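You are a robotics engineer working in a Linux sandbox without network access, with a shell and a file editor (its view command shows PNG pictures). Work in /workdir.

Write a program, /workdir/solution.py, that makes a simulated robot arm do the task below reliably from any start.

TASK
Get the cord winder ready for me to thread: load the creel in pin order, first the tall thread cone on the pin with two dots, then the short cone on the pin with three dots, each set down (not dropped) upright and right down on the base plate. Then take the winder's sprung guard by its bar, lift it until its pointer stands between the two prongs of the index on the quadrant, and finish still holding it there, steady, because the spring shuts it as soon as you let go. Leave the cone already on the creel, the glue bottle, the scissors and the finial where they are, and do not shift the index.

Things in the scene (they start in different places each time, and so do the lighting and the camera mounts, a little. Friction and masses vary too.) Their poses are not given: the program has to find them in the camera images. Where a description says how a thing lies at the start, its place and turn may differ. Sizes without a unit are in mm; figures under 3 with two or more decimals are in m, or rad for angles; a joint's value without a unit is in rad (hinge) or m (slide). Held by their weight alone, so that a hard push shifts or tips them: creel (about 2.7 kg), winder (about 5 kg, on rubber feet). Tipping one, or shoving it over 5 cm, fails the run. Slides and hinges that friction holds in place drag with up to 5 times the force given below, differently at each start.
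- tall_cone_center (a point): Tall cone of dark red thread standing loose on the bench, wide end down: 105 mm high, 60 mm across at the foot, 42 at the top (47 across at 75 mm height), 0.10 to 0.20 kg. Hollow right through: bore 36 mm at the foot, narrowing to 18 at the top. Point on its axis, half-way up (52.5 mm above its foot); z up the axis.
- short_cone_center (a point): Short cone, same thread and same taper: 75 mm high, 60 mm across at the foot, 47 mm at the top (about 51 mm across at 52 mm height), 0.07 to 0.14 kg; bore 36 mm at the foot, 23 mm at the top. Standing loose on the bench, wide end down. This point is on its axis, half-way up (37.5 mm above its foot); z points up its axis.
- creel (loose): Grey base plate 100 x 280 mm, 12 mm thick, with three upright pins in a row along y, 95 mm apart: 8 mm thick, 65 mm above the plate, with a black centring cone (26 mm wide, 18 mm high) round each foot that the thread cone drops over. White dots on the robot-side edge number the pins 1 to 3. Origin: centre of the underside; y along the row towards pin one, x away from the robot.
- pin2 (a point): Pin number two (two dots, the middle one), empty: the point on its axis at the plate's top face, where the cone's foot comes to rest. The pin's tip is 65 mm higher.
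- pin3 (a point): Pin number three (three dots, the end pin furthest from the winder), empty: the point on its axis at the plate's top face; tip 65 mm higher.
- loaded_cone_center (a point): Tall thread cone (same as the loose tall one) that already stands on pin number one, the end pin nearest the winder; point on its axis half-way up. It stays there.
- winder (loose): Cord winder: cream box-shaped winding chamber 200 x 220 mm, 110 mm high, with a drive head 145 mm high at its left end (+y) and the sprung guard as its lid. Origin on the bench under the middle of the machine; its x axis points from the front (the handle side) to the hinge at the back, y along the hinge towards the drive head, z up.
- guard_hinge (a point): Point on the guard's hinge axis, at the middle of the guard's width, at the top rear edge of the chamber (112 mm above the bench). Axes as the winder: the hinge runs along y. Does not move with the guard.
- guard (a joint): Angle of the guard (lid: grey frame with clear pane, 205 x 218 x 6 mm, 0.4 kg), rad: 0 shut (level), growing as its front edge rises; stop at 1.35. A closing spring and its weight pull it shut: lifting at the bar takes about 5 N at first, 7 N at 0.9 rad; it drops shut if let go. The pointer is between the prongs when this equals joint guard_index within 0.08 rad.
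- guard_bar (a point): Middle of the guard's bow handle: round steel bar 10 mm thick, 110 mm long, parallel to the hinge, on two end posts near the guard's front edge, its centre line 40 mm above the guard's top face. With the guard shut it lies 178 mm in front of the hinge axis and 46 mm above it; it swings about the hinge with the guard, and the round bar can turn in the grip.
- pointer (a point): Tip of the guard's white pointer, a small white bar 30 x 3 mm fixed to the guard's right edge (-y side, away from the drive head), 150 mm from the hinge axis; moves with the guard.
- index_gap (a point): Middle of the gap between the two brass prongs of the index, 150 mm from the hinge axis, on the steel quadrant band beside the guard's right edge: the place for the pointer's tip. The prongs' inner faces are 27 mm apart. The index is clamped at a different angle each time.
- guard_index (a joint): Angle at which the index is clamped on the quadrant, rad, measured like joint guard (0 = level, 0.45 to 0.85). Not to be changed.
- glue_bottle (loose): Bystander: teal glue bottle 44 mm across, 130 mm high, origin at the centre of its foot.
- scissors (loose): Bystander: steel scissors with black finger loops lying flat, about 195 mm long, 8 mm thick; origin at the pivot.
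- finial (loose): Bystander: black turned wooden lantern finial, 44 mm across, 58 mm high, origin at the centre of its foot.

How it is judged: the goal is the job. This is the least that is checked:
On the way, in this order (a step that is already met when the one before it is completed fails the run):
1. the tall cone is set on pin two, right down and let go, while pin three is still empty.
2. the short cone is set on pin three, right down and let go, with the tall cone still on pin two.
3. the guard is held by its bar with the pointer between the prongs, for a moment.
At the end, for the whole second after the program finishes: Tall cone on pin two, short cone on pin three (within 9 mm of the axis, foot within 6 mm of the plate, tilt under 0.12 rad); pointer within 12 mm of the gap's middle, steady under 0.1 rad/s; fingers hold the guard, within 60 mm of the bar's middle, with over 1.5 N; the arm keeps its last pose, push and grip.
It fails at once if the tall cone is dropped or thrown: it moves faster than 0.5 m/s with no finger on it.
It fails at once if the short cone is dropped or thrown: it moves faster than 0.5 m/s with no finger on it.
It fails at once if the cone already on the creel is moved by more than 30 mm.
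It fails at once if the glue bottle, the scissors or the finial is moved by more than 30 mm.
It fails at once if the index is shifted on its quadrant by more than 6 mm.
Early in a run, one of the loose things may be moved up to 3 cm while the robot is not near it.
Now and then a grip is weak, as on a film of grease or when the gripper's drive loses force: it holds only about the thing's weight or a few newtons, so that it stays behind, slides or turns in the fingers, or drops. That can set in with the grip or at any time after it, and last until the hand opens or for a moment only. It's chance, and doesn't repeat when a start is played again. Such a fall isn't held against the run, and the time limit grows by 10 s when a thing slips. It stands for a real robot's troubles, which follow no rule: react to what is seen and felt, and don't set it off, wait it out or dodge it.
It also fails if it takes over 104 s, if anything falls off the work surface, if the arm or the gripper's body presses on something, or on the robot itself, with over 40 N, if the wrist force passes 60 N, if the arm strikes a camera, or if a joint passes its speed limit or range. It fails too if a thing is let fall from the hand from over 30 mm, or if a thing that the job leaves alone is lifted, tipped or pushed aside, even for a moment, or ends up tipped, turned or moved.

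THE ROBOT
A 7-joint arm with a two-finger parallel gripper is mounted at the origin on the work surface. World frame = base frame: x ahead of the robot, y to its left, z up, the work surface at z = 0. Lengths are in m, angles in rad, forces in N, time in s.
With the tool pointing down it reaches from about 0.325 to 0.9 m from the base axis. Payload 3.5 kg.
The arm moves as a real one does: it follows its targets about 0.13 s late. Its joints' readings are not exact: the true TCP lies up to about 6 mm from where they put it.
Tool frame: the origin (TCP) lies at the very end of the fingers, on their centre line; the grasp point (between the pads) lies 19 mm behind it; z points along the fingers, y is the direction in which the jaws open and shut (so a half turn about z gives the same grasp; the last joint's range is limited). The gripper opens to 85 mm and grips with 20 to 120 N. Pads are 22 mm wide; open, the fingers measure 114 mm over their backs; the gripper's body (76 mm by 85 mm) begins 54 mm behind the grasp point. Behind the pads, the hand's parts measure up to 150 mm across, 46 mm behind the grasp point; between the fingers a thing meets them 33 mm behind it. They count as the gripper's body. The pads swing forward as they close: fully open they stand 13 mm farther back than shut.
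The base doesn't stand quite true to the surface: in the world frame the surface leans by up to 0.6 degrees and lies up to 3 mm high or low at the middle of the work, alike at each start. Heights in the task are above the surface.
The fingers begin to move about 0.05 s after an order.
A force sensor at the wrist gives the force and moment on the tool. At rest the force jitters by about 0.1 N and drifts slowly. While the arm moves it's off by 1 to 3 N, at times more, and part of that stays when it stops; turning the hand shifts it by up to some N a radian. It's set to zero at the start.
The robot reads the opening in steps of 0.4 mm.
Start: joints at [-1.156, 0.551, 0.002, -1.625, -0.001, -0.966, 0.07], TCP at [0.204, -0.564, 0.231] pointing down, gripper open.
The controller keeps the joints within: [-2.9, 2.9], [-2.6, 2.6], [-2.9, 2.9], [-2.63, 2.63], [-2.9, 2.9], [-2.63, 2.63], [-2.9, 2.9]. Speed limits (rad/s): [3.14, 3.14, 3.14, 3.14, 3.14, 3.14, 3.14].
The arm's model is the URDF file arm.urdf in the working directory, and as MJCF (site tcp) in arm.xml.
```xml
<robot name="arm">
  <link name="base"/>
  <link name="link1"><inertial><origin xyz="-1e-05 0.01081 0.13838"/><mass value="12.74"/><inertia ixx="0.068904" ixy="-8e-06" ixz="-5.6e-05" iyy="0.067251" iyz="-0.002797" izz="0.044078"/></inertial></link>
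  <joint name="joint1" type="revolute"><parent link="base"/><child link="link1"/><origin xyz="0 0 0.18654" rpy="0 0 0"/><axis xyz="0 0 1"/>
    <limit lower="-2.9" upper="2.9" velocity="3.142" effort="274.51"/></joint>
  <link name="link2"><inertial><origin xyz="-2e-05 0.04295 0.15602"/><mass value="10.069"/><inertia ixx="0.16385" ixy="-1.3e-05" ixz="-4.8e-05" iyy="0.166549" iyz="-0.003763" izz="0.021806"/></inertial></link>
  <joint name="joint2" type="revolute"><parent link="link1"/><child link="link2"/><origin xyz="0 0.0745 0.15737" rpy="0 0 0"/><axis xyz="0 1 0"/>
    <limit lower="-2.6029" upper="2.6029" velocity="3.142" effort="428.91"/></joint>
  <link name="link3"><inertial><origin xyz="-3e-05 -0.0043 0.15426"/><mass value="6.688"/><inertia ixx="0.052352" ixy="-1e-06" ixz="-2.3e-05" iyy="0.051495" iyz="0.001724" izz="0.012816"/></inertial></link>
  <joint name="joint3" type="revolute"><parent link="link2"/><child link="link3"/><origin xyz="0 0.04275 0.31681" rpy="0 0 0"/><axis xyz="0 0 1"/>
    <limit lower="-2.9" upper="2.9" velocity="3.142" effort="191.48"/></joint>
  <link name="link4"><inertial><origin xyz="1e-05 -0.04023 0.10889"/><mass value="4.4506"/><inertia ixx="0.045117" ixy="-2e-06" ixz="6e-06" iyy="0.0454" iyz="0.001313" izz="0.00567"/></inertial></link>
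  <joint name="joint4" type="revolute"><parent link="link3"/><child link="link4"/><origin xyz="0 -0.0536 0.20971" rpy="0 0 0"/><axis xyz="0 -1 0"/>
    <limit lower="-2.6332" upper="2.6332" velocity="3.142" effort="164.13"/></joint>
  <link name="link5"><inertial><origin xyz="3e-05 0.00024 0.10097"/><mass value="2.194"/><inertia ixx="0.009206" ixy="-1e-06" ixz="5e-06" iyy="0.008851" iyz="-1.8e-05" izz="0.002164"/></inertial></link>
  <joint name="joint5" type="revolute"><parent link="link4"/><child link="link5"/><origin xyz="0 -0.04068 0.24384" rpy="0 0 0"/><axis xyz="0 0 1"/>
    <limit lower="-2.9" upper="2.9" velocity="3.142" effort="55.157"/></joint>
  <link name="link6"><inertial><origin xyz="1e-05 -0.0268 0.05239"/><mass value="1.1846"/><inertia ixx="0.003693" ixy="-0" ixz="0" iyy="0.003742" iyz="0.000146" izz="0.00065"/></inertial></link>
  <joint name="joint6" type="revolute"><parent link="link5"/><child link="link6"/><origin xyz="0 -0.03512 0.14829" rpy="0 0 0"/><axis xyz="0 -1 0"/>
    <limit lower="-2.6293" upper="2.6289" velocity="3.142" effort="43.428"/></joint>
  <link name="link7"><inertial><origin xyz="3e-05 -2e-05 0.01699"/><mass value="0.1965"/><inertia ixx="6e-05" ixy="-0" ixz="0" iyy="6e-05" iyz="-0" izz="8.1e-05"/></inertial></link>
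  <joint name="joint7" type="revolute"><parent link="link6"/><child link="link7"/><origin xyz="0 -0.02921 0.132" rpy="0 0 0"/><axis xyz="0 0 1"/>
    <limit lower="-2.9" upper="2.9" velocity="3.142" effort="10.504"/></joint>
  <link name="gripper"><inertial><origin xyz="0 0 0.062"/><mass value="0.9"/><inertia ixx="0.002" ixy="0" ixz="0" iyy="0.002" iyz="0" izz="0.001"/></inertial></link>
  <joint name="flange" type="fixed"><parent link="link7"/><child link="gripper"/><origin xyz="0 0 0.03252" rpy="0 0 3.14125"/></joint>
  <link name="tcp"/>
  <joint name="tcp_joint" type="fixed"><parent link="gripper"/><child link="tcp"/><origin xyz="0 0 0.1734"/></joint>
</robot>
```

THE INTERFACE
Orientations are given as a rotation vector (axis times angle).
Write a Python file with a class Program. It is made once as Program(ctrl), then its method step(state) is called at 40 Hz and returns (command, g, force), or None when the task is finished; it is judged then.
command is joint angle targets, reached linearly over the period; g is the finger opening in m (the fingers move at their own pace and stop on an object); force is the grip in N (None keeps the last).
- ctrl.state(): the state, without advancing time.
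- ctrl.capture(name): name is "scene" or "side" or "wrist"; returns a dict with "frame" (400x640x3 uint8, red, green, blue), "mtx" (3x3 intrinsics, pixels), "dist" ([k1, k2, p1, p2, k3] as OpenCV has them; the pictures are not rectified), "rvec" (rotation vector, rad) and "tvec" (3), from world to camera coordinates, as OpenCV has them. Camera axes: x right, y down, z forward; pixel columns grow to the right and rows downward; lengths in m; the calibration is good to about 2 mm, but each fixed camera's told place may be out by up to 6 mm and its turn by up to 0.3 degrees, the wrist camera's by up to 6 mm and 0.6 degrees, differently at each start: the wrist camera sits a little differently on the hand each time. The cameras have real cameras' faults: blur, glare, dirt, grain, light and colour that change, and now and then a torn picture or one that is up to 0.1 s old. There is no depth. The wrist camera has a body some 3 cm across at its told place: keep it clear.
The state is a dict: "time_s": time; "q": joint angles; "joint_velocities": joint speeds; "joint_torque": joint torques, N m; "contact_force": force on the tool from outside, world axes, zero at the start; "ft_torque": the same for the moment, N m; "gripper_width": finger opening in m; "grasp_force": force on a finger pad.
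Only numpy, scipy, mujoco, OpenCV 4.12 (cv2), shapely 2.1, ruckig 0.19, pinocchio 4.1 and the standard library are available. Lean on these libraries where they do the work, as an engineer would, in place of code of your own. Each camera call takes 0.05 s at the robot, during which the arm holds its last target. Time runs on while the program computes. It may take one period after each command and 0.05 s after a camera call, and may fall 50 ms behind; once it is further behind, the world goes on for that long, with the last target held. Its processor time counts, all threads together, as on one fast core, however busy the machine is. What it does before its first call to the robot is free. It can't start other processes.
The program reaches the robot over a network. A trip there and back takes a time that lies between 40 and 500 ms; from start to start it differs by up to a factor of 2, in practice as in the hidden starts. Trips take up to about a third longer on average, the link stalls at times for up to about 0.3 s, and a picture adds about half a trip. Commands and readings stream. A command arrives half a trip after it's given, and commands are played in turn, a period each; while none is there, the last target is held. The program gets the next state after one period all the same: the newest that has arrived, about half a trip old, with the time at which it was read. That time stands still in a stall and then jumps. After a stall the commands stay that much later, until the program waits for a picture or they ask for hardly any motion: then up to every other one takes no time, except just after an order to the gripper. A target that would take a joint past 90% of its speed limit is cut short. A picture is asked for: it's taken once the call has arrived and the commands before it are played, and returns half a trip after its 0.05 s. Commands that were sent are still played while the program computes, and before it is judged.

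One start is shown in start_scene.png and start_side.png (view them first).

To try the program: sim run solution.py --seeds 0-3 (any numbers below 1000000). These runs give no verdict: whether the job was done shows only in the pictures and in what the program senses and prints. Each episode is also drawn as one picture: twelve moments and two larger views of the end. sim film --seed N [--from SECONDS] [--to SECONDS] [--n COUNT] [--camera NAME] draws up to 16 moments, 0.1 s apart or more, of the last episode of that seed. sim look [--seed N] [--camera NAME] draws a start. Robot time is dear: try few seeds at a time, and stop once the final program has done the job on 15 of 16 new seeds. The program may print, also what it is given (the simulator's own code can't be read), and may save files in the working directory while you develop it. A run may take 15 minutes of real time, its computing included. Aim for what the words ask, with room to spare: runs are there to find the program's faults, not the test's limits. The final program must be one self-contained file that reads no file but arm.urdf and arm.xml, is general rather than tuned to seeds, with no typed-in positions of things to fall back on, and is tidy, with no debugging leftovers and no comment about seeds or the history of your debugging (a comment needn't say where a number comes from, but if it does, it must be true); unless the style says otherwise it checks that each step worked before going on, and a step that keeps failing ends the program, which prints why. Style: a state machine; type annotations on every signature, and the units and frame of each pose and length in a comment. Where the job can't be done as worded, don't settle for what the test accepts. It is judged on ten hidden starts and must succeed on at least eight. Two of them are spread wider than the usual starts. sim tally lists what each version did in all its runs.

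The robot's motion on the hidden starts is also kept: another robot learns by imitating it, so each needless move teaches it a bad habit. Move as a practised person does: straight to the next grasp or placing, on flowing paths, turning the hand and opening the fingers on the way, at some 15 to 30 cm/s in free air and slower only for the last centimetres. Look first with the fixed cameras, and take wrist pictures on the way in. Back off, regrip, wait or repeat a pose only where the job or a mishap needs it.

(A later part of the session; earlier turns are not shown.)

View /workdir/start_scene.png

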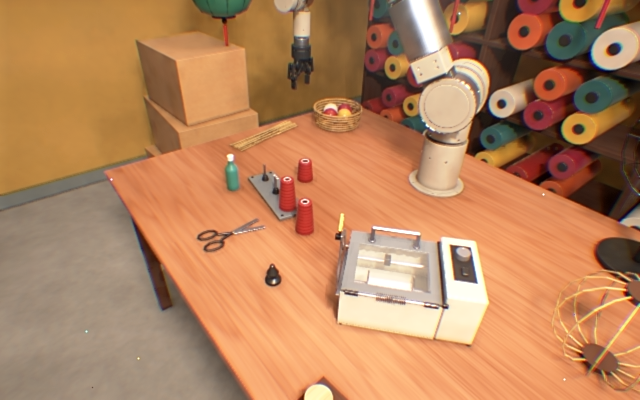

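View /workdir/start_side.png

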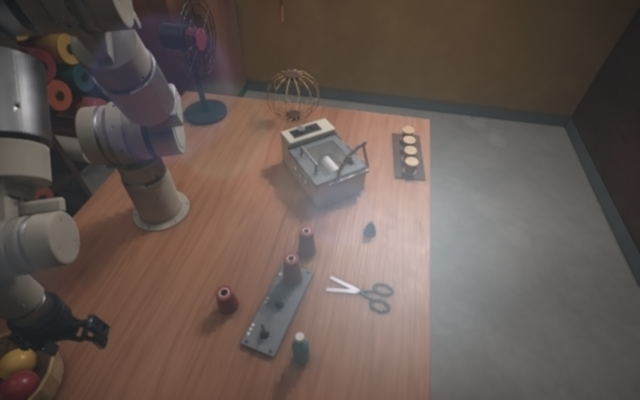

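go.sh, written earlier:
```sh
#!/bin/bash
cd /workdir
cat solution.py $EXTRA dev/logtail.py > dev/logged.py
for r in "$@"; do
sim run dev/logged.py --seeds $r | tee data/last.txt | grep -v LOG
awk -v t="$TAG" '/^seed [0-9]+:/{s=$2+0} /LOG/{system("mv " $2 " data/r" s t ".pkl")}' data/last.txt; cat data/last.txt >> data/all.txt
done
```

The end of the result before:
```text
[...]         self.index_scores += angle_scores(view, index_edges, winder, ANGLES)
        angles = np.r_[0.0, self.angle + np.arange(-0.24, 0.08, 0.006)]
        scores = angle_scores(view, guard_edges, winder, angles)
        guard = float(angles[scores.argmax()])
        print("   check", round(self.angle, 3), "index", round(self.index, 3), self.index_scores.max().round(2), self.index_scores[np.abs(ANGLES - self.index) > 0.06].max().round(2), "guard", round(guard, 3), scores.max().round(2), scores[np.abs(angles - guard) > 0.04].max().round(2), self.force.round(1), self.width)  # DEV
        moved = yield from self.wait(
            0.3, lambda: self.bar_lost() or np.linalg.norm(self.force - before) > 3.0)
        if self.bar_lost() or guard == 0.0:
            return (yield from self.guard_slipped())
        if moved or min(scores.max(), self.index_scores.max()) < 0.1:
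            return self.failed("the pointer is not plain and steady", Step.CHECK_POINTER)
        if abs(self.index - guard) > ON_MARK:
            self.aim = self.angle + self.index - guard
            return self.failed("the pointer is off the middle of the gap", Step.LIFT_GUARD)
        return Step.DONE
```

```bash
cd /workdir && sed -n 1218,1258p solution.py; cat dev/logged.py dev/go.sh dev/lift.py; grep -A40 "seed 15" data/all.txt | tail -60
```

```bash
cd /workdir && sim tally; ls; ls dev
```

```text
    def top_grasp(self, liked: float) -> Pose:
        """Tool pose that takes the standing cone from above, at a yaw near liked (rad)."""
        tcp = self.loose.pose.to_parent(UP * (self.cone.height * MM - GRIP_DEPTH))
        return Pose(tcp, pointing_down(self.best_yaw(tcp, CONE_OPENING, liked)))

    def side_grasps(self, pose: Pose) -> list[Pose]:
        """Tool poses on the cone lying at pose, best first: leaning over its top end, then not."""
        axis, grasps = pose.r[:, 2], []
        jaws = unit(np.cross(UP, axis))
        places = [(lean, self.cone.height * MM - 0.02) for lean in (0.8, 0.6, 1.0, 0.45)]
        places += [(lean, self.cone.height * MM * f) for lean in (0.0, -0.3) for f in (0.45, 0.7, 0.25)]
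        for (lean, height), side in itertools.product(places, (1, -1)):
            spot = pose.to_parent(UP * height)
            z = -np.sin(lean) * axis - np.cos(lean) * np.cross(axis, jaws)
            tool = Pose(spot + z * PAD_BACK, np.stack([np.cross(side * jaws, z), side * jaws, z], 1))
            lowest = tool.p[2] - 0.011 * abs(tool.r[2, 0]) - self.scene.floor(spot)[2]
            girth = np.interp(height / MM, (0, self.cone.height), (self.cone.foot, self.cone.top)) * MM
            grasps.append(backed(tool, max(0.0, (0.004 - lowest) / -z[2], girth - 0.022)))
        return grasps

    def effort(self, path: Sequence[Pose]) -> float:
        """The farthest any joint travels (rad) on path; infinite if the arm cannot follow it."""
        track = self.arm.track(path, self.q)
        return np.inf if track is None else float(np.abs(np.diff(track, axis=0)).sum(0).max())

    def room_at(self, grasp: Pose) -> float:
        """The gap (m) that the hand has on its way in to a side grasp."""
        return clearance([backed(grasp, d) for d in (0, SIDE_HOVER / 2, SIDE_HOVER)],
                         hand_boxes(SIDE_OPENING), self.scene.obstacles(but=self.loose)).min()

    def side_grasp(self) -> Pose:
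        """The best grasp on the lying cone that has room and that the arm can get to."""
        grasps = self.side_grasps(self.loose.pose)
        rooms = np.array([self.room_at(grasp) for grasp in grasps])
        liking = np.minimum(rooms, 0.014) - 0.0002 * np.arange(len(grasps))
        for i in np.argsort(-liking):
            hover = backed(grasps[i], SIDE_HOVER)
            if rooms[i] > 0 and self.effort(self.path_to(hover, SIDE_OPENING)
                                            + curve(hover, [], grasps[i])) < 4.0:
                return grasps[i]
        raise GiveUp(f"there is no room to take hold of the fallen {self.cone.name}")
"""Load the creel with two thread cones, then lift the winder's guard to its index.

Units are m, rad, s and N; the edge models alone are written in mm. Poses are in the
world (robot base) frame unless a comment names another. Things are found by fitting
edge models to pictures: roughly in the fixed cameras, then finely in the wrist camera.
"""
from __future__ import annotations

import itertools
from collections.abc import Callable, Generator, Iterable, Iterator, Sequence
from dataclasses import dataclass
from enum import Enum, auto
from functools import partial
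from typing import Any

import cv2
import mujoco
import numpy as np
import ruckig
import shapely
from scipy.interpolate import BSpline, CubicSpline
from scipy.ndimage import gaussian_filter1d, maximum_filter1d
from scipy.spatial import KDTree
from scipy.spatial.transform import Rotation, Slerp

Array = np.ndarray
Command = tuple[Array, float, float]  # joint targets (rad), opening (m), grip (N)

cv2.setNumThreads(1)

MM = 1e-3
UP = np.array([0.0, 0.0, 1.0])


# ---------------------------------------------------------------- geometry

@dataclass(frozen=True)
class Pose:
    """A frame in its parent frame: origin p (m) and rotation matrix r."""
    p: Array
    r: Array

    @staticmethod
    def level(p: Sequence[float], yaw: float = 0.0) -> Pose:
        """Frame at p (m) with z up, turned by yaw (rad)."""
        return Pose(np.array(p, float), turn(UP * yaw))

    @property
    def yaw(self) -> float:
        return float(np.arctan2(self.r[1, 0], self.r[0, 0]))

    def to_parent(self, points: Array) -> Array:
        return np.asarray(points) @ self.r.T + self.p

    def to_local(self, points: Array) -> Array:
        return (np.asarray(points) - self.p) @ self.r

    def moved(self, step: Array) -> Pose:
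        """Shifted by step[:3] (m) and turned by the rotation vector step[3:], parent axes."""
        return Pose(self.p + step[:3], turn(step[3:]) @ self.r)

    def __matmul__(self, child: Pose) -> Pose:
        return Pose(self.to_parent(child.p), self.r @ child.r)

    def inverse(self) -> Pose:
        return Pose(-self.p @ self.r, self.r.T)


def turn(rotvec: Sequence[float]) -> Array:
    """Rotation matrix of a rotation vector (rad)."""
    return cv2.Rodrigues(np.asarray(rotvec, float))[0]


def unit(v: Array) -> Array:
    return v / (np.linalg.norm(v, axis=-1, keepdims=True) + 1e-12)


def wrap(angle: float | Array) -> float | Array:
    return (angle + np.pi) % (2 * np.pi) - np.pi


def grid(*axes: Iterable[float]) -> Array:
    """All combinations of the axes' values, one per row."""
    return np.stack(np.meshgrid(*axes, indexing="ij"), -1).reshape(-1, len(axes))


def span(half: float, step: float) -> Array:
    """Values from -half to half, step apart, zero among them."""
    n = round(half / step)
    return np.arange(-n, n + 1) * step


# ---------------------------------------------------------------- edge models
# An edge model is an (n, 2, 3) array: a point (m) and a unit tangent per sample,
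# in the thing's own frame. The builders take their lengths in mm.

def polyline(*corners: Sequence[float], step: float = 8.0) -> Array:
    pieces = []
    for a, b in itertools.pairwise(np.array(corners, float)):
        n = max(1, round(np.linalg.norm(b - a) / step))
        points = a + np.outer((np.arange(n) + 0.5) / n, b - a)
        pieces.append(np.stack([points * MM, np.tile(unit(b - a), (n, 1))], 1))
    return np.concatenate(pieces)


def rectangle(x0: float, x1: float, y0: float, y1: float, z: float, step: float = 8.0) -> Array:
    return polyline((x0, y0, z), (x1, y0, z), (x1, y1, z), (x0, y1, z), (x0, y0, z), step=step)


def circle(centre: Sequence[float], radius: float, n: int) -> Array:
    a = (np.arange(n) + 0.5) * 2 * np.pi / n
    radial = np.stack([np.cos(a), np.sin(a), 0 * a], 1)
    return np.stack([(centre + radius * radial) * MM, np.cross(UP, radial)], 1)


def placed(edges: Array, pose: Pose) -> Array:
    """The edges in the parent frame of pose."""
    return np.stack([pose.to_parent(edges[:, 0]), edges[:, 1] @ pose.r.T], 1)


def flanks(a: Sequence[float], b: Sequence[float], ra: float, rb: float, eye: Array,
           step: float = 8.0) -> Array:
    """Outline, seen from eye (m), of a round part from a to b (mm) with radii ra, rb (mm)."""
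    a, b = np.array(a, float), np.array(b, float)
    axis, sight = unit(b - a), eye / MM - a
    height = sight @ axis
    across = sight - height * axis
    cos = (ra + (rb - ra) * height / np.linalg.norm(b - a)) / (np.linalg.norm(across) + 1e-9)
    if abs(cos) > 0.9:
        return np.empty((0, 2, 3))
    near, side = cos * unit(across), np.sqrt(1 - cos**2) * np.cross(axis, unit(across))
    return np.concatenate([polyline(a + ra * d, b + rb * d, step=step)
                           for d in (near + side, near - side)])


def unhidden(edges: Array, eye: Array, boxes: Iterable[Sequence[Sequence[float]]]) -> Array:
    """Mask of the samples that no box (low and high corner, mm) hides from eye (m)."""
    seen = np.ones(len(edges), bool)
    sight = edges[:, 0] - eye + 1e-12
    for box in boxes:
        t = (np.array(box)[:, None] * MM - eye) / sight
        enter, leave = t.min(0).max(1), t.max(0).min(1)
        seen &= (enter > leave) | (enter > 1) | (leave < 0)
    return seen


Model = Callable[[Array], Array]  # eye (m, in the thing's frame) -> the edges it sees


@dataclass(frozen=True)
class Cone:
    """A thread cone, sizes in mm. Frame: centre of the foot, z up the axis."""
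    name: str
    height: float
    top: float   # outer radius at the top
    bore: float  # inner radius at the top
    foot: float = 30.0

    def edges(self, eye: Array) -> Array:
        top = (0, 0, self.height)
        parts = [flanks((0, 0, 0), top, self.foot, self.top, eye)]
        for centre, outer, bore, faces_eye in (((0, 0, 0), self.foot, 18, eye[2] < 0),
                                               (top, self.top, self.bore, eye[2] > self.height * MM)):
            rim = circle(centre, outer, 24)
            if faces_eye:  # the end of the white core shows
                parts += [rim, circle(centre, bore, 16), circle(centre, bore + 3, 16)]
            else:
                parts.append(rim[unit(rim[:, 0, :2]) @ unit(eye[:2]) > -0.05])
        return np.concatenate(parts)

    def lying(self, middle: Array, heading: float) -> Pose:
        """Pose on its side, over middle (m), with its top towards heading (rad)."""
        droop = np.arctan((self.foot - self.top) / self.height)
        r = turn(UP * heading) @ turn((0, np.pi / 2 + droop, 0))
        return Pose(middle - r[:, 2] * (1, 1, 0) * self.height * MM / 2 + UP * self.foot * MM, r)

    def slid(self, narrowed: float) -> float:
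        """How far (m) it has slid out of fingers whose opening has narrowed by this much (m)."""
        return narrowed / 2 * self.height / (self.foot - self.top)


TALL = Cone("tall cone", 105, 21, 9)
SHORT = Cone("short cone", 75, 23.5, 11.5)

# Creel frame: centre of the plate's underside, y towards pin one, x away from the robot.
PLATE_TOP, PIN_TOP = 0.012, 0.077  # m
PINS = {n: np.array([0.0, 0.095 * (2 - n), PLATE_TOP]) for n in (1, 2, 3)}  # m, creel frame
PLATE = np.concatenate([rectangle(-50, 50, -140, 140, 12)] + [
    circle((-41, 95 * (2 - n) + 14 * (k - (n - 1) / 2), 12.5), 4.5, 6)
    for n in (1, 2, 3) for k in range(n)])


def creel_edges(eye: Array, loaded: Sequence[int] = (1,)) -> Array:
    """The creel with a tall cone on each of the loaded pins."""
    bare = [PLATE]
    cones, boxes = [], []
    for n, pin in PINS.items():
        at = pin / MM
        if n in loaded:
            cones.append(placed(TALL.edges(eye - pin), Pose.level(pin)))
            boxes.append((at + (-25, -25, 1), at + (25, 25, 105)))
        else:
            bare += [circle(at, 13, 12), flanks(at + 20 * UP, at + 62 * UP, 4, 4, eye)]
    edges = np.concatenate(bare)
    return np.concatenate([edges[unhidden(edges, eye, boxes)]] + cones)


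# Winder frame: on the bench under the middle of the guard, x from the handle to the
# hinge, y towards the drive head. Sizes that the task omits were measured in pictures.
HINGE = np.array([0.100, 0.0, 0.112])  # m, winder frame
BAR = np.array([-0.178, 0.0, 0.046])   # m from the hinge with the guard shut, winder axes
WINDER_BOXES = (((-98, -108, 7), (98, 108, 115)), ((-98, 114, 7), (98, 188, 142)))  # mm
GUARD = np.concatenate([
    rectangle(-106.5, 97.5, -108.5, 108.5, 118),     # frame
    rectangle(-61, 71.5, -83, 83, 118)])          # pane
POINTER = rectangle(-65, -35, -124, -121, 113.5, step=3)
HOUSING = np.concatenate([
    rectangle(-98, 99, 111, 193, 144),         # top of the drive head
    rectangle(-70, 49, 128.5, 177.5, 146),     # its black panel
    rectangle(-99, 99, -109, 193, 5),          # foot
    *(polyline((x, y, 5), (x, y, 110)) for x in (-99, 99) for y in (-109, 193))])


def winder_edges(eye: Array) -> Array:
    """The winder with its guard shut."""
    bar = (HINGE + BAR) / MM
    edges = np.concatenate([GUARD, POINTER[::2], HOUSING,
                            flanks(bar - (0, 50, 0), bar + (0, 50, 0), 5, 5, eye, 5)])
    return edges[unhidden(edges, eye, WINDER_BOXES)]


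def swung(angle: float) -> Pose:
    """Frame on the hinge that has turned with the guard by angle (rad), in the winder frame."""
    return Pose(HINGE, turn((0, angle, 0)))


def index_edges(eye: Array) -> Array:
    """The two prongs and their slider, in the frame swung(index angle).

    The short edges are sampled closely, as they tell most about the angle from above.
    """
    tip, y0, y1 = -166.5, -133, -126
    parts = [polyline((-133, y0, 13), (-133, y0, -13), step=3),
             polyline((-133, y0, -14), (-133, -120, -14), step=1.5)]
    cores = []
    for root, low, high in ((-126, 13.5, 17), (-133, -17, -13.5)):
        parts += [polyline((tip, y, high), (root, y, high), step=3) for y in (y0, y1)]
        parts += [polyline((x, y0, z), (x, y1, z), step=1)
                  for x, z in ((tip, high), (tip, low), (root, high))]
        cores.append(((tip + 0.1, y0 + 0.1, low + 0.1), (root - 0.1, y1 - 0.1, high - 0.1)))
    edges = np.concatenate(parts)
    return edges[unhidden(edges, eye, cores)]


def guard_edges(eye: Array) -> Array:
    """The guard's frame, bar and pointer, in the frame swung(guard angle)."""
    bar = BAR / MM
    return np.concatenate([
        placed(np.concatenate([GUARD, POINTER]), swung(0.0).inverse()),
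        flanks(bar - (0, 50, 0), bar, 5, 5, eye, 3),
        *(polyline((x, -124, 1.5), (x, -121, 1.5), step=0.5) for x in (-165, -135)),     # its ends
        *(polyline((x, -120, 1.5), (x, -110, 1.5), step=1) for x in (-151.5, -148.5))])  # its stem


def bottle_edges(eye: Array) -> Array:
    """The glue bottle. Frame: centre of the foot, z up."""
    rim = circle((0, 0, 0), 22, 24)
    return np.concatenate([
        rim[unit(rim[:, 0]) @ unit(eye) > 0], circle((0, 0, 130), 10, 16),
        flanks((0, 0, 0), (0, 0, 80), 22, 22, eye, 5), flanks((0, 0, 112), (0, 0, 130), 10, 10, eye, 5)])


def finial_edges(eye: Array) -> Array:
    """The finial, roughly. Frame: centre of the foot, z up."""
    return np.concatenate([circle((0, 0, 18), 22, 24), circle((0, 0, 54), 5, 8)])


def pad_edges(eye: Array) -> Array:
    """Outline of the fully open pads as the wrist camera sees it, in the tool frame."""
    return np.concatenate([
        polyline((11, s * 49.5, -22), (11, s * 49.5, -13), (11, s * 42.5, -13),
                 (-11, s * 42.5, -13), (-11, s * 42.5, -42), step=1.5) for s in (-1, 1)])


# ---------------------------------------------------------------- pictures

class View:
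    """One picture, rectified, with its camera's pose and its edge directions."""

    def __init__(self, shot: dict[str, Any], camera: Pose | None = None) -> None:
        self.k = np.array(shot["mtx"], float)
        self.camera = camera or told_camera(shot)
        self.hand: tuple[Pose, list] | None = None  # tool pose and the boxes (mm) that block the view
        frame = shot["frame"]
        if np.any(shot["dist"]):
            frame = cv2.undistort(frame, self.k, np.array(shot["dist"], float))
        self.rgb = cv2.GaussianBlur(frame.astype(np.float32), (0, 0), 0.7)
        # Brightness and two colour differences, after a square root that lifts the shadows.
        mix = np.array([[0.25, 0.25, 0.25], [1, -1, 0], [0, 1, -1]], np.float32)
< truncated lines 341-1371 >
...elf.loose, self.target, self.opening
        if loose.upright:
            grasp, grip = self.top_grasp(hover.yaw), GRIP
        else:
            alike = [g for g in self.side_grasps(loose.pose) if np.trace(g.r.T @ hover.r) > 2.8]
            if not alike:
                return self.failed(f"the {cone.name} has rolled on", Step.REACH_CONE)
            grasp = max(alike, key=lambda g: min(self.room_at(g), 0.014) / 0.1 + np.trace(g.r.T @ hover.r))
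            grip = FIRM_GRIP
        if not (yield from self.move_in(grasp, GRIP_DEPTH)):
            yield from self.withdraw(0.07)
            return self.failed(f"the hand met something by the {cone.name}", Step.FIND_CONE)
        # A grip narrower than the cone's top has only caught its flank.
        thinnest = 2 * cone.top * MM + (0.002 if loose.upright else -0.003)
        if not (yield from self.close_fingers(grip, thinnest, 2 * cone.foot * MM + 0.002)):
            yield from self.open_fingers(opening)
            return self.failed(f"the fingers have no hold on the {cone.name}", Step.REACH_CONE)
        self.held = grasp.inverse() @ loose.pose
        self.pick_height = grasp.p[2] if loose.pose.p[2] < self.scene.creel.pose.p[2] + 0.006 else None
        if not loose.upright:
            return Step.STAND_UP
        if min(np.linalg.norm((loose.pose.p - self.scene.pin(n))[:2]) for n in (2, 3)) < 0.02:
            yield from self.withdraw(PIN_TOP)  # off the pin that it fell on
        return Step.CARRY

    def carry_to(self, goal: Pose) -> Moves:
        """Take the held cone to goal and let it settle; return False if it got away."""
        bumped = self.bump_test()
        arrived = yield from self.follow(self.carry_path(goal),
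                                         trouble=lambda: self.cone_lost() or bumped())
        yield from self.settle()
        if not arrived and not self.cone_lost():
            yield from self.withdraw(0.04)
            self.failed(f"the {self.cone.name} met something on its way", Step.CARRY)
            return (yield from self.carry_to(goal))
        return not self.cone_lost()

    def slipped(self) -> Step:
        return self.failed(f"the {self.cone.name} slipped from the fingers", Step.FIND_CONE)

    def carry(self) -> Moves:
        """Take the cone to just above its pin; find the creel and the cone in the wrist camera."""
        tcp = self.pin + UP * self.held.p[2]
        opening = self.width + LET_GO
        down = Pose(tcp, pointing_down(
            self.best_yaw(tcp, opening, self.scene.creel.pose.yaw - np.pi / 2)))
        if not (yield from self.carry_to(backed(down, PIN_TOP + 0.022))):
            return self.slipped()
        while True:
            view = self.wrist_view()
            self.refit_held(view)
            if self.scene.creel.refit(view, 0.45):
                break
            self.failed("the creel is not clear in the wrist picture", Step.CARRY)
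            yield from self.withdraw(0.03)
            yield from self.settle()
        self.check_neighbours(view, down, opening)
        return Step.SET_DOWN

    def set_down(self) -> Moves:
        """Lower the cone over its pin until the plate is felt, then let go."""
        yaw = self.best_yaw(self.pin + UP * self.held.p[2], self.width + LET_GO, self.target.yaw)
        seat = self.seat(self.pin, Pose(self.pin, turn(UP * wrap(yaw - self.target.yaw)) @ self.target.r))
        if self.pick_height is not None and abs(self.pick_height + PLATE_TOP - seat.p[2]) < 0.006:
            # The bench that the cone stood on tells the plate's height better than a picture.
            seat = Pose(np.r_[seat.p[:2], self.pick_height + PLATE_TOP - 0.0008], seat.r)
        miss = yield from self.lower(seat, PIN_TOP - PLATE_TOP + 0.008,
                                     0.004 if self.pick_height is None else 0.0)
        if self.cone_lost():
            return self.slipped()
        if miss is None or miss - max(0.0, self.cone.slid(self.grip_width - self.width)) > 0.005:
            yield from self.withdraw(max(0.01, seat.p[2] + PIN_TOP + 0.01 - self.tool.p[2]))
            return self.failed(f"the {self.cone.name} did not go right down", Step.CARRY)
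        yield from self.release()
        self.loose.pose = Pose.level(self.pin)
        return self.next_job()

    def next_job(self) -> Step:
        del self.jobs[0]
        self.scene.creel.model = partial(creel_edges, loaded=(1, 2) if self.jobs else (1, 2, 3))
        return Step.REACH_CONE if self.jobs else Step.REACH_BAR

    def find_cone(self) -> Moves:
        """After a mishap: look with all three cameras for where and how the cone has come to rest."""
        self.opening, self.grip, self.held = CONE_OPENING, GRIP, None
        if self.target.p[2] < 0.14:
            yield from self.withdraw(0.16 - self.tool.p[2])
        yield from self.settle()
        wrist = self.wrist_view()
        if self.loose.upright and wrist.shows(self.cone.edges, self.loose.pose) and self.loose.refit(wrist, 0.65):
            return Step.REACH_CONE  # it stayed behind
        pose, support = find_fallen(self.fixed_views(), wrist, self.scene, self.cone)
        for _ in range(8):  # a cone on its side may roll for a while
            yield self.order()
            before = pose
            pose, support = find_fallen(self.fixed_views(), self.wrist_view(), self.scene, self.cone)
            print("   fallen", pose.p.round(3), pose.r[:, 2].round(2), round(support, 2))  # DEV
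            if np.linalg.norm(pose.p - before.p) < 0.008:
                break
        if support < 0.35:
            yield from self.withdraw(0.05)
            return self.failed(f"the {self.cone.name} is not to be seen", Step.FIND_CONE)
        self.believe(pose)
        return Step.REACH_CONE

    def stand_up(self) -> Moves:
        """Stand the fallen cone on a free spot, or first lay it there if it was hemmed in."""
        seat = self.resting_place()
        rest = seat @ self.held
        if not (yield from self.carry_to(Pose(seat.p + UP * REST_HOVER, seat.r))):
            return self.slipped()
        if rest.r[2, 2] > 0.8:
            self.refit_held(self.wrist_view())
            seat = self.seat(rest.p, self.target)
        miss = yield from self.lower(seat, 0.025, 0.009)
        if self.cone_lost():
            return self.slipped()
        if miss is None:
            raise GiveUp(f"the bench is not felt under the {self.cone.name}")
        yield from self.release()
        self.believe(rest)
        if self.loose.upright:
            return Step.REACH_CONE
        return self.failed(f"the {self.cone.name} had to be laid in the open", Step.REACH_CONE)

    def believe(self, pose: Pose) -> None:
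        """Note that the loose cone has come to rest at about pose."""
        self.loose.pose, self.loose.doubt = pose, FINE_FALLEN
        if self.loose.upright:
            self.loose.pose, self.loose.doubt = Pose.level(self.scene.floor(pose.p)), FINE_ROUND

    # ------------------------------------------------------------ states: the guard

    def reach_bar(self) -> Moves:
        """Go to above the bar; find the winder and its index in the wrist camera."""
        higher = 0.03 * self.failures.get(NO_WINDER, 0)
        if not (yield from self.reach(backed(self.bar_pose(0.0), 0.085 + higher), BAR_OPENING)):
            return self.failed("the hand met something on its way to the bar", Step.REACH_BAR)
        view = self.wrist_view()
        if not self.scene.winder.refit(view, 0.4):
            return self.failed(NO_WINDER, Step.REACH_BAR)
        self.index_scores += angle_scores(view, index_edges, self.scene.winder.pose, ANGLES)
        print("   index", round(self.index, 3), self.index_scores.max().round(2), self.index_scores[np.abs(ANGLES - self.index) > 0.06].max().round(2))  # DEV
        return Step.GRASP_BAR

    @property
    def index(self) -> float:
        """The index's angle (rad) by all wrist pictures so far."""
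        return float(ANGLES[self.index_scores.argmax()])

    def grasp_bar(self) -> Moves:
        """Come down astride the bar and grip it."""
        if not (yield from self.move_in(self.bar_pose(0.0), 0.035)):
            return self.failed("the hand met something by the bar", Step.REACH_BAR)
        if not (yield from self.close_fingers(GRIP, 0.006, 0.014)):
            yield from self.open_fingers(BAR_OPENING)
            return self.failed("the fingers have no hold on the bar", Step.REACH_BAR)
        self.angle, self.aim = 0.0, self.index * (1 + SAG)
        return Step.LIFT_GUARD

    def guard_slipped(self) -> Moves:
        yield from self.open_fingers(BAR_OPENING)
        return self.failed("the bar slipped from the fingers", Step.REACH_BAR)

    def lift_guard(self) -> Moves:
        """Swing the guard about its hinge to the angle aimed at."""
        rest = self.force
        arc = [self.bar_pose(a) for a in np.linspace(self.angle, self.aim, 30)]
        arrived = yield from self.follow(
            arc, 0.13, 0.05, lambda: self.bar_lost() or np.linalg.norm(self.force - rest) > 2.5 * BUMP)
        yield from self.wait(0.3, self.bar_lost)
        if self.bar_lost():
            return (yield from self.guard_slipped())
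        if not arrived:
            raise GiveUp("the guard is jammed")
        self.angle = self.aim
        return Step.CHECK_POINTER

    def check_pointer(self) -> Moves:
        """See that the pointer stands between the prongs and feel that it stays; else aim again."""
        view, winder, before = self.wrist_view(), self.scene.winder.pose, self.force
        self.index_scores += angle_scores(view, index_edges, winder, ANGLES)
        angles = np.r_[0.0, self.angle + np.arange(-0.24, 0.08, 0.006)]
        scores = angle_scores(view, guard_edges, winder, angles)
        guard = float(angles[scores.argmax()])
        print("   check", round(self.angle, 3), "index", round(self.index, 3), self.index_scores.max().round(2), self.index_scores[np.abs(ANGLES - self.index) > 0.06].max().round(2), "guard", round(guard, 3), scores.max().round(2), scores[np.abs(angles - guard) > 0.04].max().round(2), self.force.round(1), self.width)  # DEV
        moved = yield from self.wait(
            0.3, lambda: self.bar_lost() or np.linalg.norm(self.force - before) > 3.0)
        if self.bar_lost() or guard == 0.0:
            return (yield from self.guard_slipped())
        if moved or min(scores.max(), self.index_scores.max()) < 0.1:
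            return self.failed("the pointer is not plain and steady", Step.CHECK_POINTER)
        if abs(self.index - guard) > ON_MARK:
            self.aim = self.angle + self.index - guard
            return self.failed("the pointer is off the middle of the gap", Step.LIFT_GUARD)
        return Step.DONE


import pickle as _pk, time as _t
_Base = Program
class _Ctrl:
    def __init__(s, c): s.c = c; s.shots = []; s.prog = None
    def state(s): return s.c.state()
    def capture(s, n):
        r = s.c.capture(n); p = s.prog
        import copy
        s.shots.append((n, r, p.state, dict(zip(('tall','short','creel','winder','bottle','finial'),[(t.pose.p,t.pose.r) for t in p.scene.things()])) if p.scene else None, p.mount_shift, (p.held.p, p.held.r) if p.held else None, len(p.jobs)))
        return r
class Program(_Base):
    def __init__(s, c):
        s._c = _Ctrl(c); s._c.prog = s; s._log = []; super().__init__(s._c)
    def step(s, st):
        r = super().step(st)
        if r is None:
            for n in ('scene', 'side'): s._c.capture(n)
            f = '/workdir/data/tmp_%d.pkl' % (_t.time() * 1e6); print('LOG', f); _pk.dump((s._log, s._c.shots), open(f, 'wb'))
        else: s._log.append((st, r))
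        return r
#!/bin/bash
cd /workdir
cat solution.py $EXTRA dev/logtail.py > dev/logged.py
for r in "$@"; do
sim run dev/logged.py --seeds $r | tee data/last.txt | grep -v LOG
awk -v t="$TAG" '/^seed [0-9]+:/{s=$2+0} /LOG/{system("mv " $2 " data/r" s t ".pkl")}' data/last.txt; cat data/last.txt >> data/all.txt
done
import sys;sys.path.insert(0,'dev')
from show import *
for n in sys.argv[1:]:
    log,sh=load(n);W=Pose(*sh[-1][3]['winder']);print(n)
    L=[(st,r) for st,r in log if r[1]==0 and st['gripper_width']<.012];f0=L[0][0]['contact_force']
    for st,r in L[::7]:
        b=W.to_local(arm.tool(st['q']).p+UP*PAD_BACK)-HINGE;ph=np.arctan2(b[2],-b[0]);f=(st['contact_force']-f0)@W.r
        print(f"  {st['time_s']:.2f} ang {ph-.253:.3f} dr {(np.hypot(b[0],b[2])-.18385)*1e3:.1f} dy {b[1]*1e3:.1f} Frad {f@[-np.cos(ph),0,np.sin(ph)]:.1f} Ftan {f@[np.sin(ph),0,np.cos(ph)]:.1f} Fy {f[1]:.1f}")
seed 15: ran (30.88 s, 1.54 s of it while the program computed)
  peaks (forces smoothed over 0.04 s; joint_speed as a share of its limit): {'wrist_N': 16.67, 'joint_speed': 0.35}
  printed:
      0.0 s  SURVEY
       mount [ 0.0039  0.0031 -0.0005] 0.68
       survey 0.76 0.73 [[1.03, 1.27], [0.58, 0.65]] [ 0.383 -0.399  0.   ] [ 0.446 -0.105  0.   ] [ 0.619 -0.215  0.   ] [0.542 0.357 0.   ] 1.17
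      0.0 s  REACH_CONE
       refit edges [ 0.3705 -0.4284 -0.002 ] [-12.5 -29.4  -2. ] 0.0 [0. 0. 1.] 0.73
      4.4 s  GRASP_CONE
       grip 0.04693 31.6 [ 0.5 -0.1  7.2]
      6.3 s  CARRY
       held [1.6 1.5 1.1] [ 0.035 -0.003  0.999] 0.81 0.0
       refit creel_edges [ 0.617  -0.2253  0.002 ] [ -2.1 -10.8   2. ] -0.14 [0.007 0.001 1.   ] 0.84
      8.5 s  SET_DOWN
       touch -0.0005 [-1.   0.7  5.5] 0.04693
     11.5 s  REACH_CONE
       refit edges [ 0.4452 -0.114   0.0011] [-0.8 -9.   1.1] 0.0 [0. 0. 1.] 0.75
     13.3 s  GRASP_CONE
       grip 0.051984 31.0 [ 0.6 -0.5  6.4]
     15.1 s  CARRY
       held [ 2.  -0.8  1.2] [-0.005  0.013  1.   ] 0.89 0.0021
       refit creel [ 0.6163 -0.2246  0.0024] [-0.8  0.7  0.4] -0.142 [0.007 0.001 1.   ] 0.95
     17.1 s  SET_DOWN
       touch -0.0013 [-0.4  0.5  3.7] 0.051623
     19.9 s  REACH_BAR
       refit winder_edges [0.5455 0.3515 0.0039] [ 3.5 -5.2  3.9] 1.167 [0.009 0.005 1.   ] 0.64
       index 0.564 0.34 0.12
     23.2 s  GRASP_BAR
       grip 0.008664 31.7 [ -2.9 -10.9   8. ]
     25.1 s  LIFT_GUARD
     26.6 s  CHECK_POINTER
       check 0.588 index 0.564 0.76 0.3 guard 0.534 0.29 0.15 [ -7.  -13.1   5.5] 0.008664
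             the pointer is off the middle of the gap
     27.3 s  LIFT_GUARD
     28.0 s  CHECK_POINTER
       check 0.618 index 0.564 1.16 0.46 guard 0.57 0.29 0.15 [ -6.9 -13.6   6.2] 0.008664
    Done: the creel is loaded and the guard is held at the index.
    LOG /workdir/data/tmp_1799225597233775.pkl
seed 16: ran (27.38 s, 1.04 s of it while the program computed)
  peaks (forces smoothed over 0.04 s; joint_speed as a share of its limit): {'wrist_N': 14.8, 'joint_speed': 0.25}
  printed:
--
seed 15 drawn, picture: /workdir/pics/film_40_15.png
seed 16 drawn, picture: /workdir/pics/film_40_16.png
seed 17 drawn, picture: /workdir/pics/film_40_17.png
seed 18 drawn, picture: /workdir/pics/film_40_18.png
seed 19 drawn, picture: /workdir/pics/film_40_19.png
8 run
```

```text
version 1, dev/grab.py: 12 runs, on seeds 0-11; peak wrist force 0 N, highest fall 0 mm, largest shift of a thing to be left alone 0 mm
version 2, dev/survey.py: 1 runs, on seeds 1; peak wrist force 1 N, highest fall 0 mm, largest shift of a thing to be left alone 0 mm
version 3, dev/logged.py: 2 runs, on seeds 0-1; peak wrist force 20 N, highest fall 0 mm, largest shift of a thing to be left alone 0 mm
version 4, dev/logged.py: 5 runs, on seeds 2-5,7; peak wrist force 65 N, highest fall 13 mm, largest shift of a thing to be left alone 3 mm
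version 5, dev/logged.py: 4 runs, on seeds 2-5; peak wrist force 31 N, highest fall 0 mm, largest shift of a thing to be left alone 0 mm
version 6, dev/logged.py: 3 runs, on seeds 1,4,7; peak wrist force 60 N, highest fall 3 mm, largest shift of a thing to be left alone 0 mm
version 7, dev/logged.py: 4 runs, on seeds 4,7-9; peak wrist force 61 N, highest fall 0 mm, largest shift of a thing to be left alone 0 mm
version 8, dev/logged.py: 1 runs, on seeds 7; peak wrist force 24 N, highest fall 0 mm, largest shift of a thing to be left alone 0 mm
version 9, dev/logged.py: 8 runs, on seeds 12-19; peak wrist force 20 N, highest fall 0 mm, largest shift of a thing to be left alone 0 mm
The program as it stands hasn't run.
arm.urdf
arm.xml
data
dev
pics
solution.py
start_scene.png
start_side.png
chroma.py
dbg.py
dims.py
dims2.py
dry.py
dry2.py
ed.py
g.py
go.sh
grab.py
h.py
k.py
lay.py
lift.py
logged.py
logtail.py
mont.py
mv.py
p1_old.py
show.py
survey.py
sv.py
t1.py
t2.py
t3.py
t4.py
t5.py
t6.py
t7.py
tri.py
tri2.py
tri3.py
z3.py
z4.py
zoom.py
```

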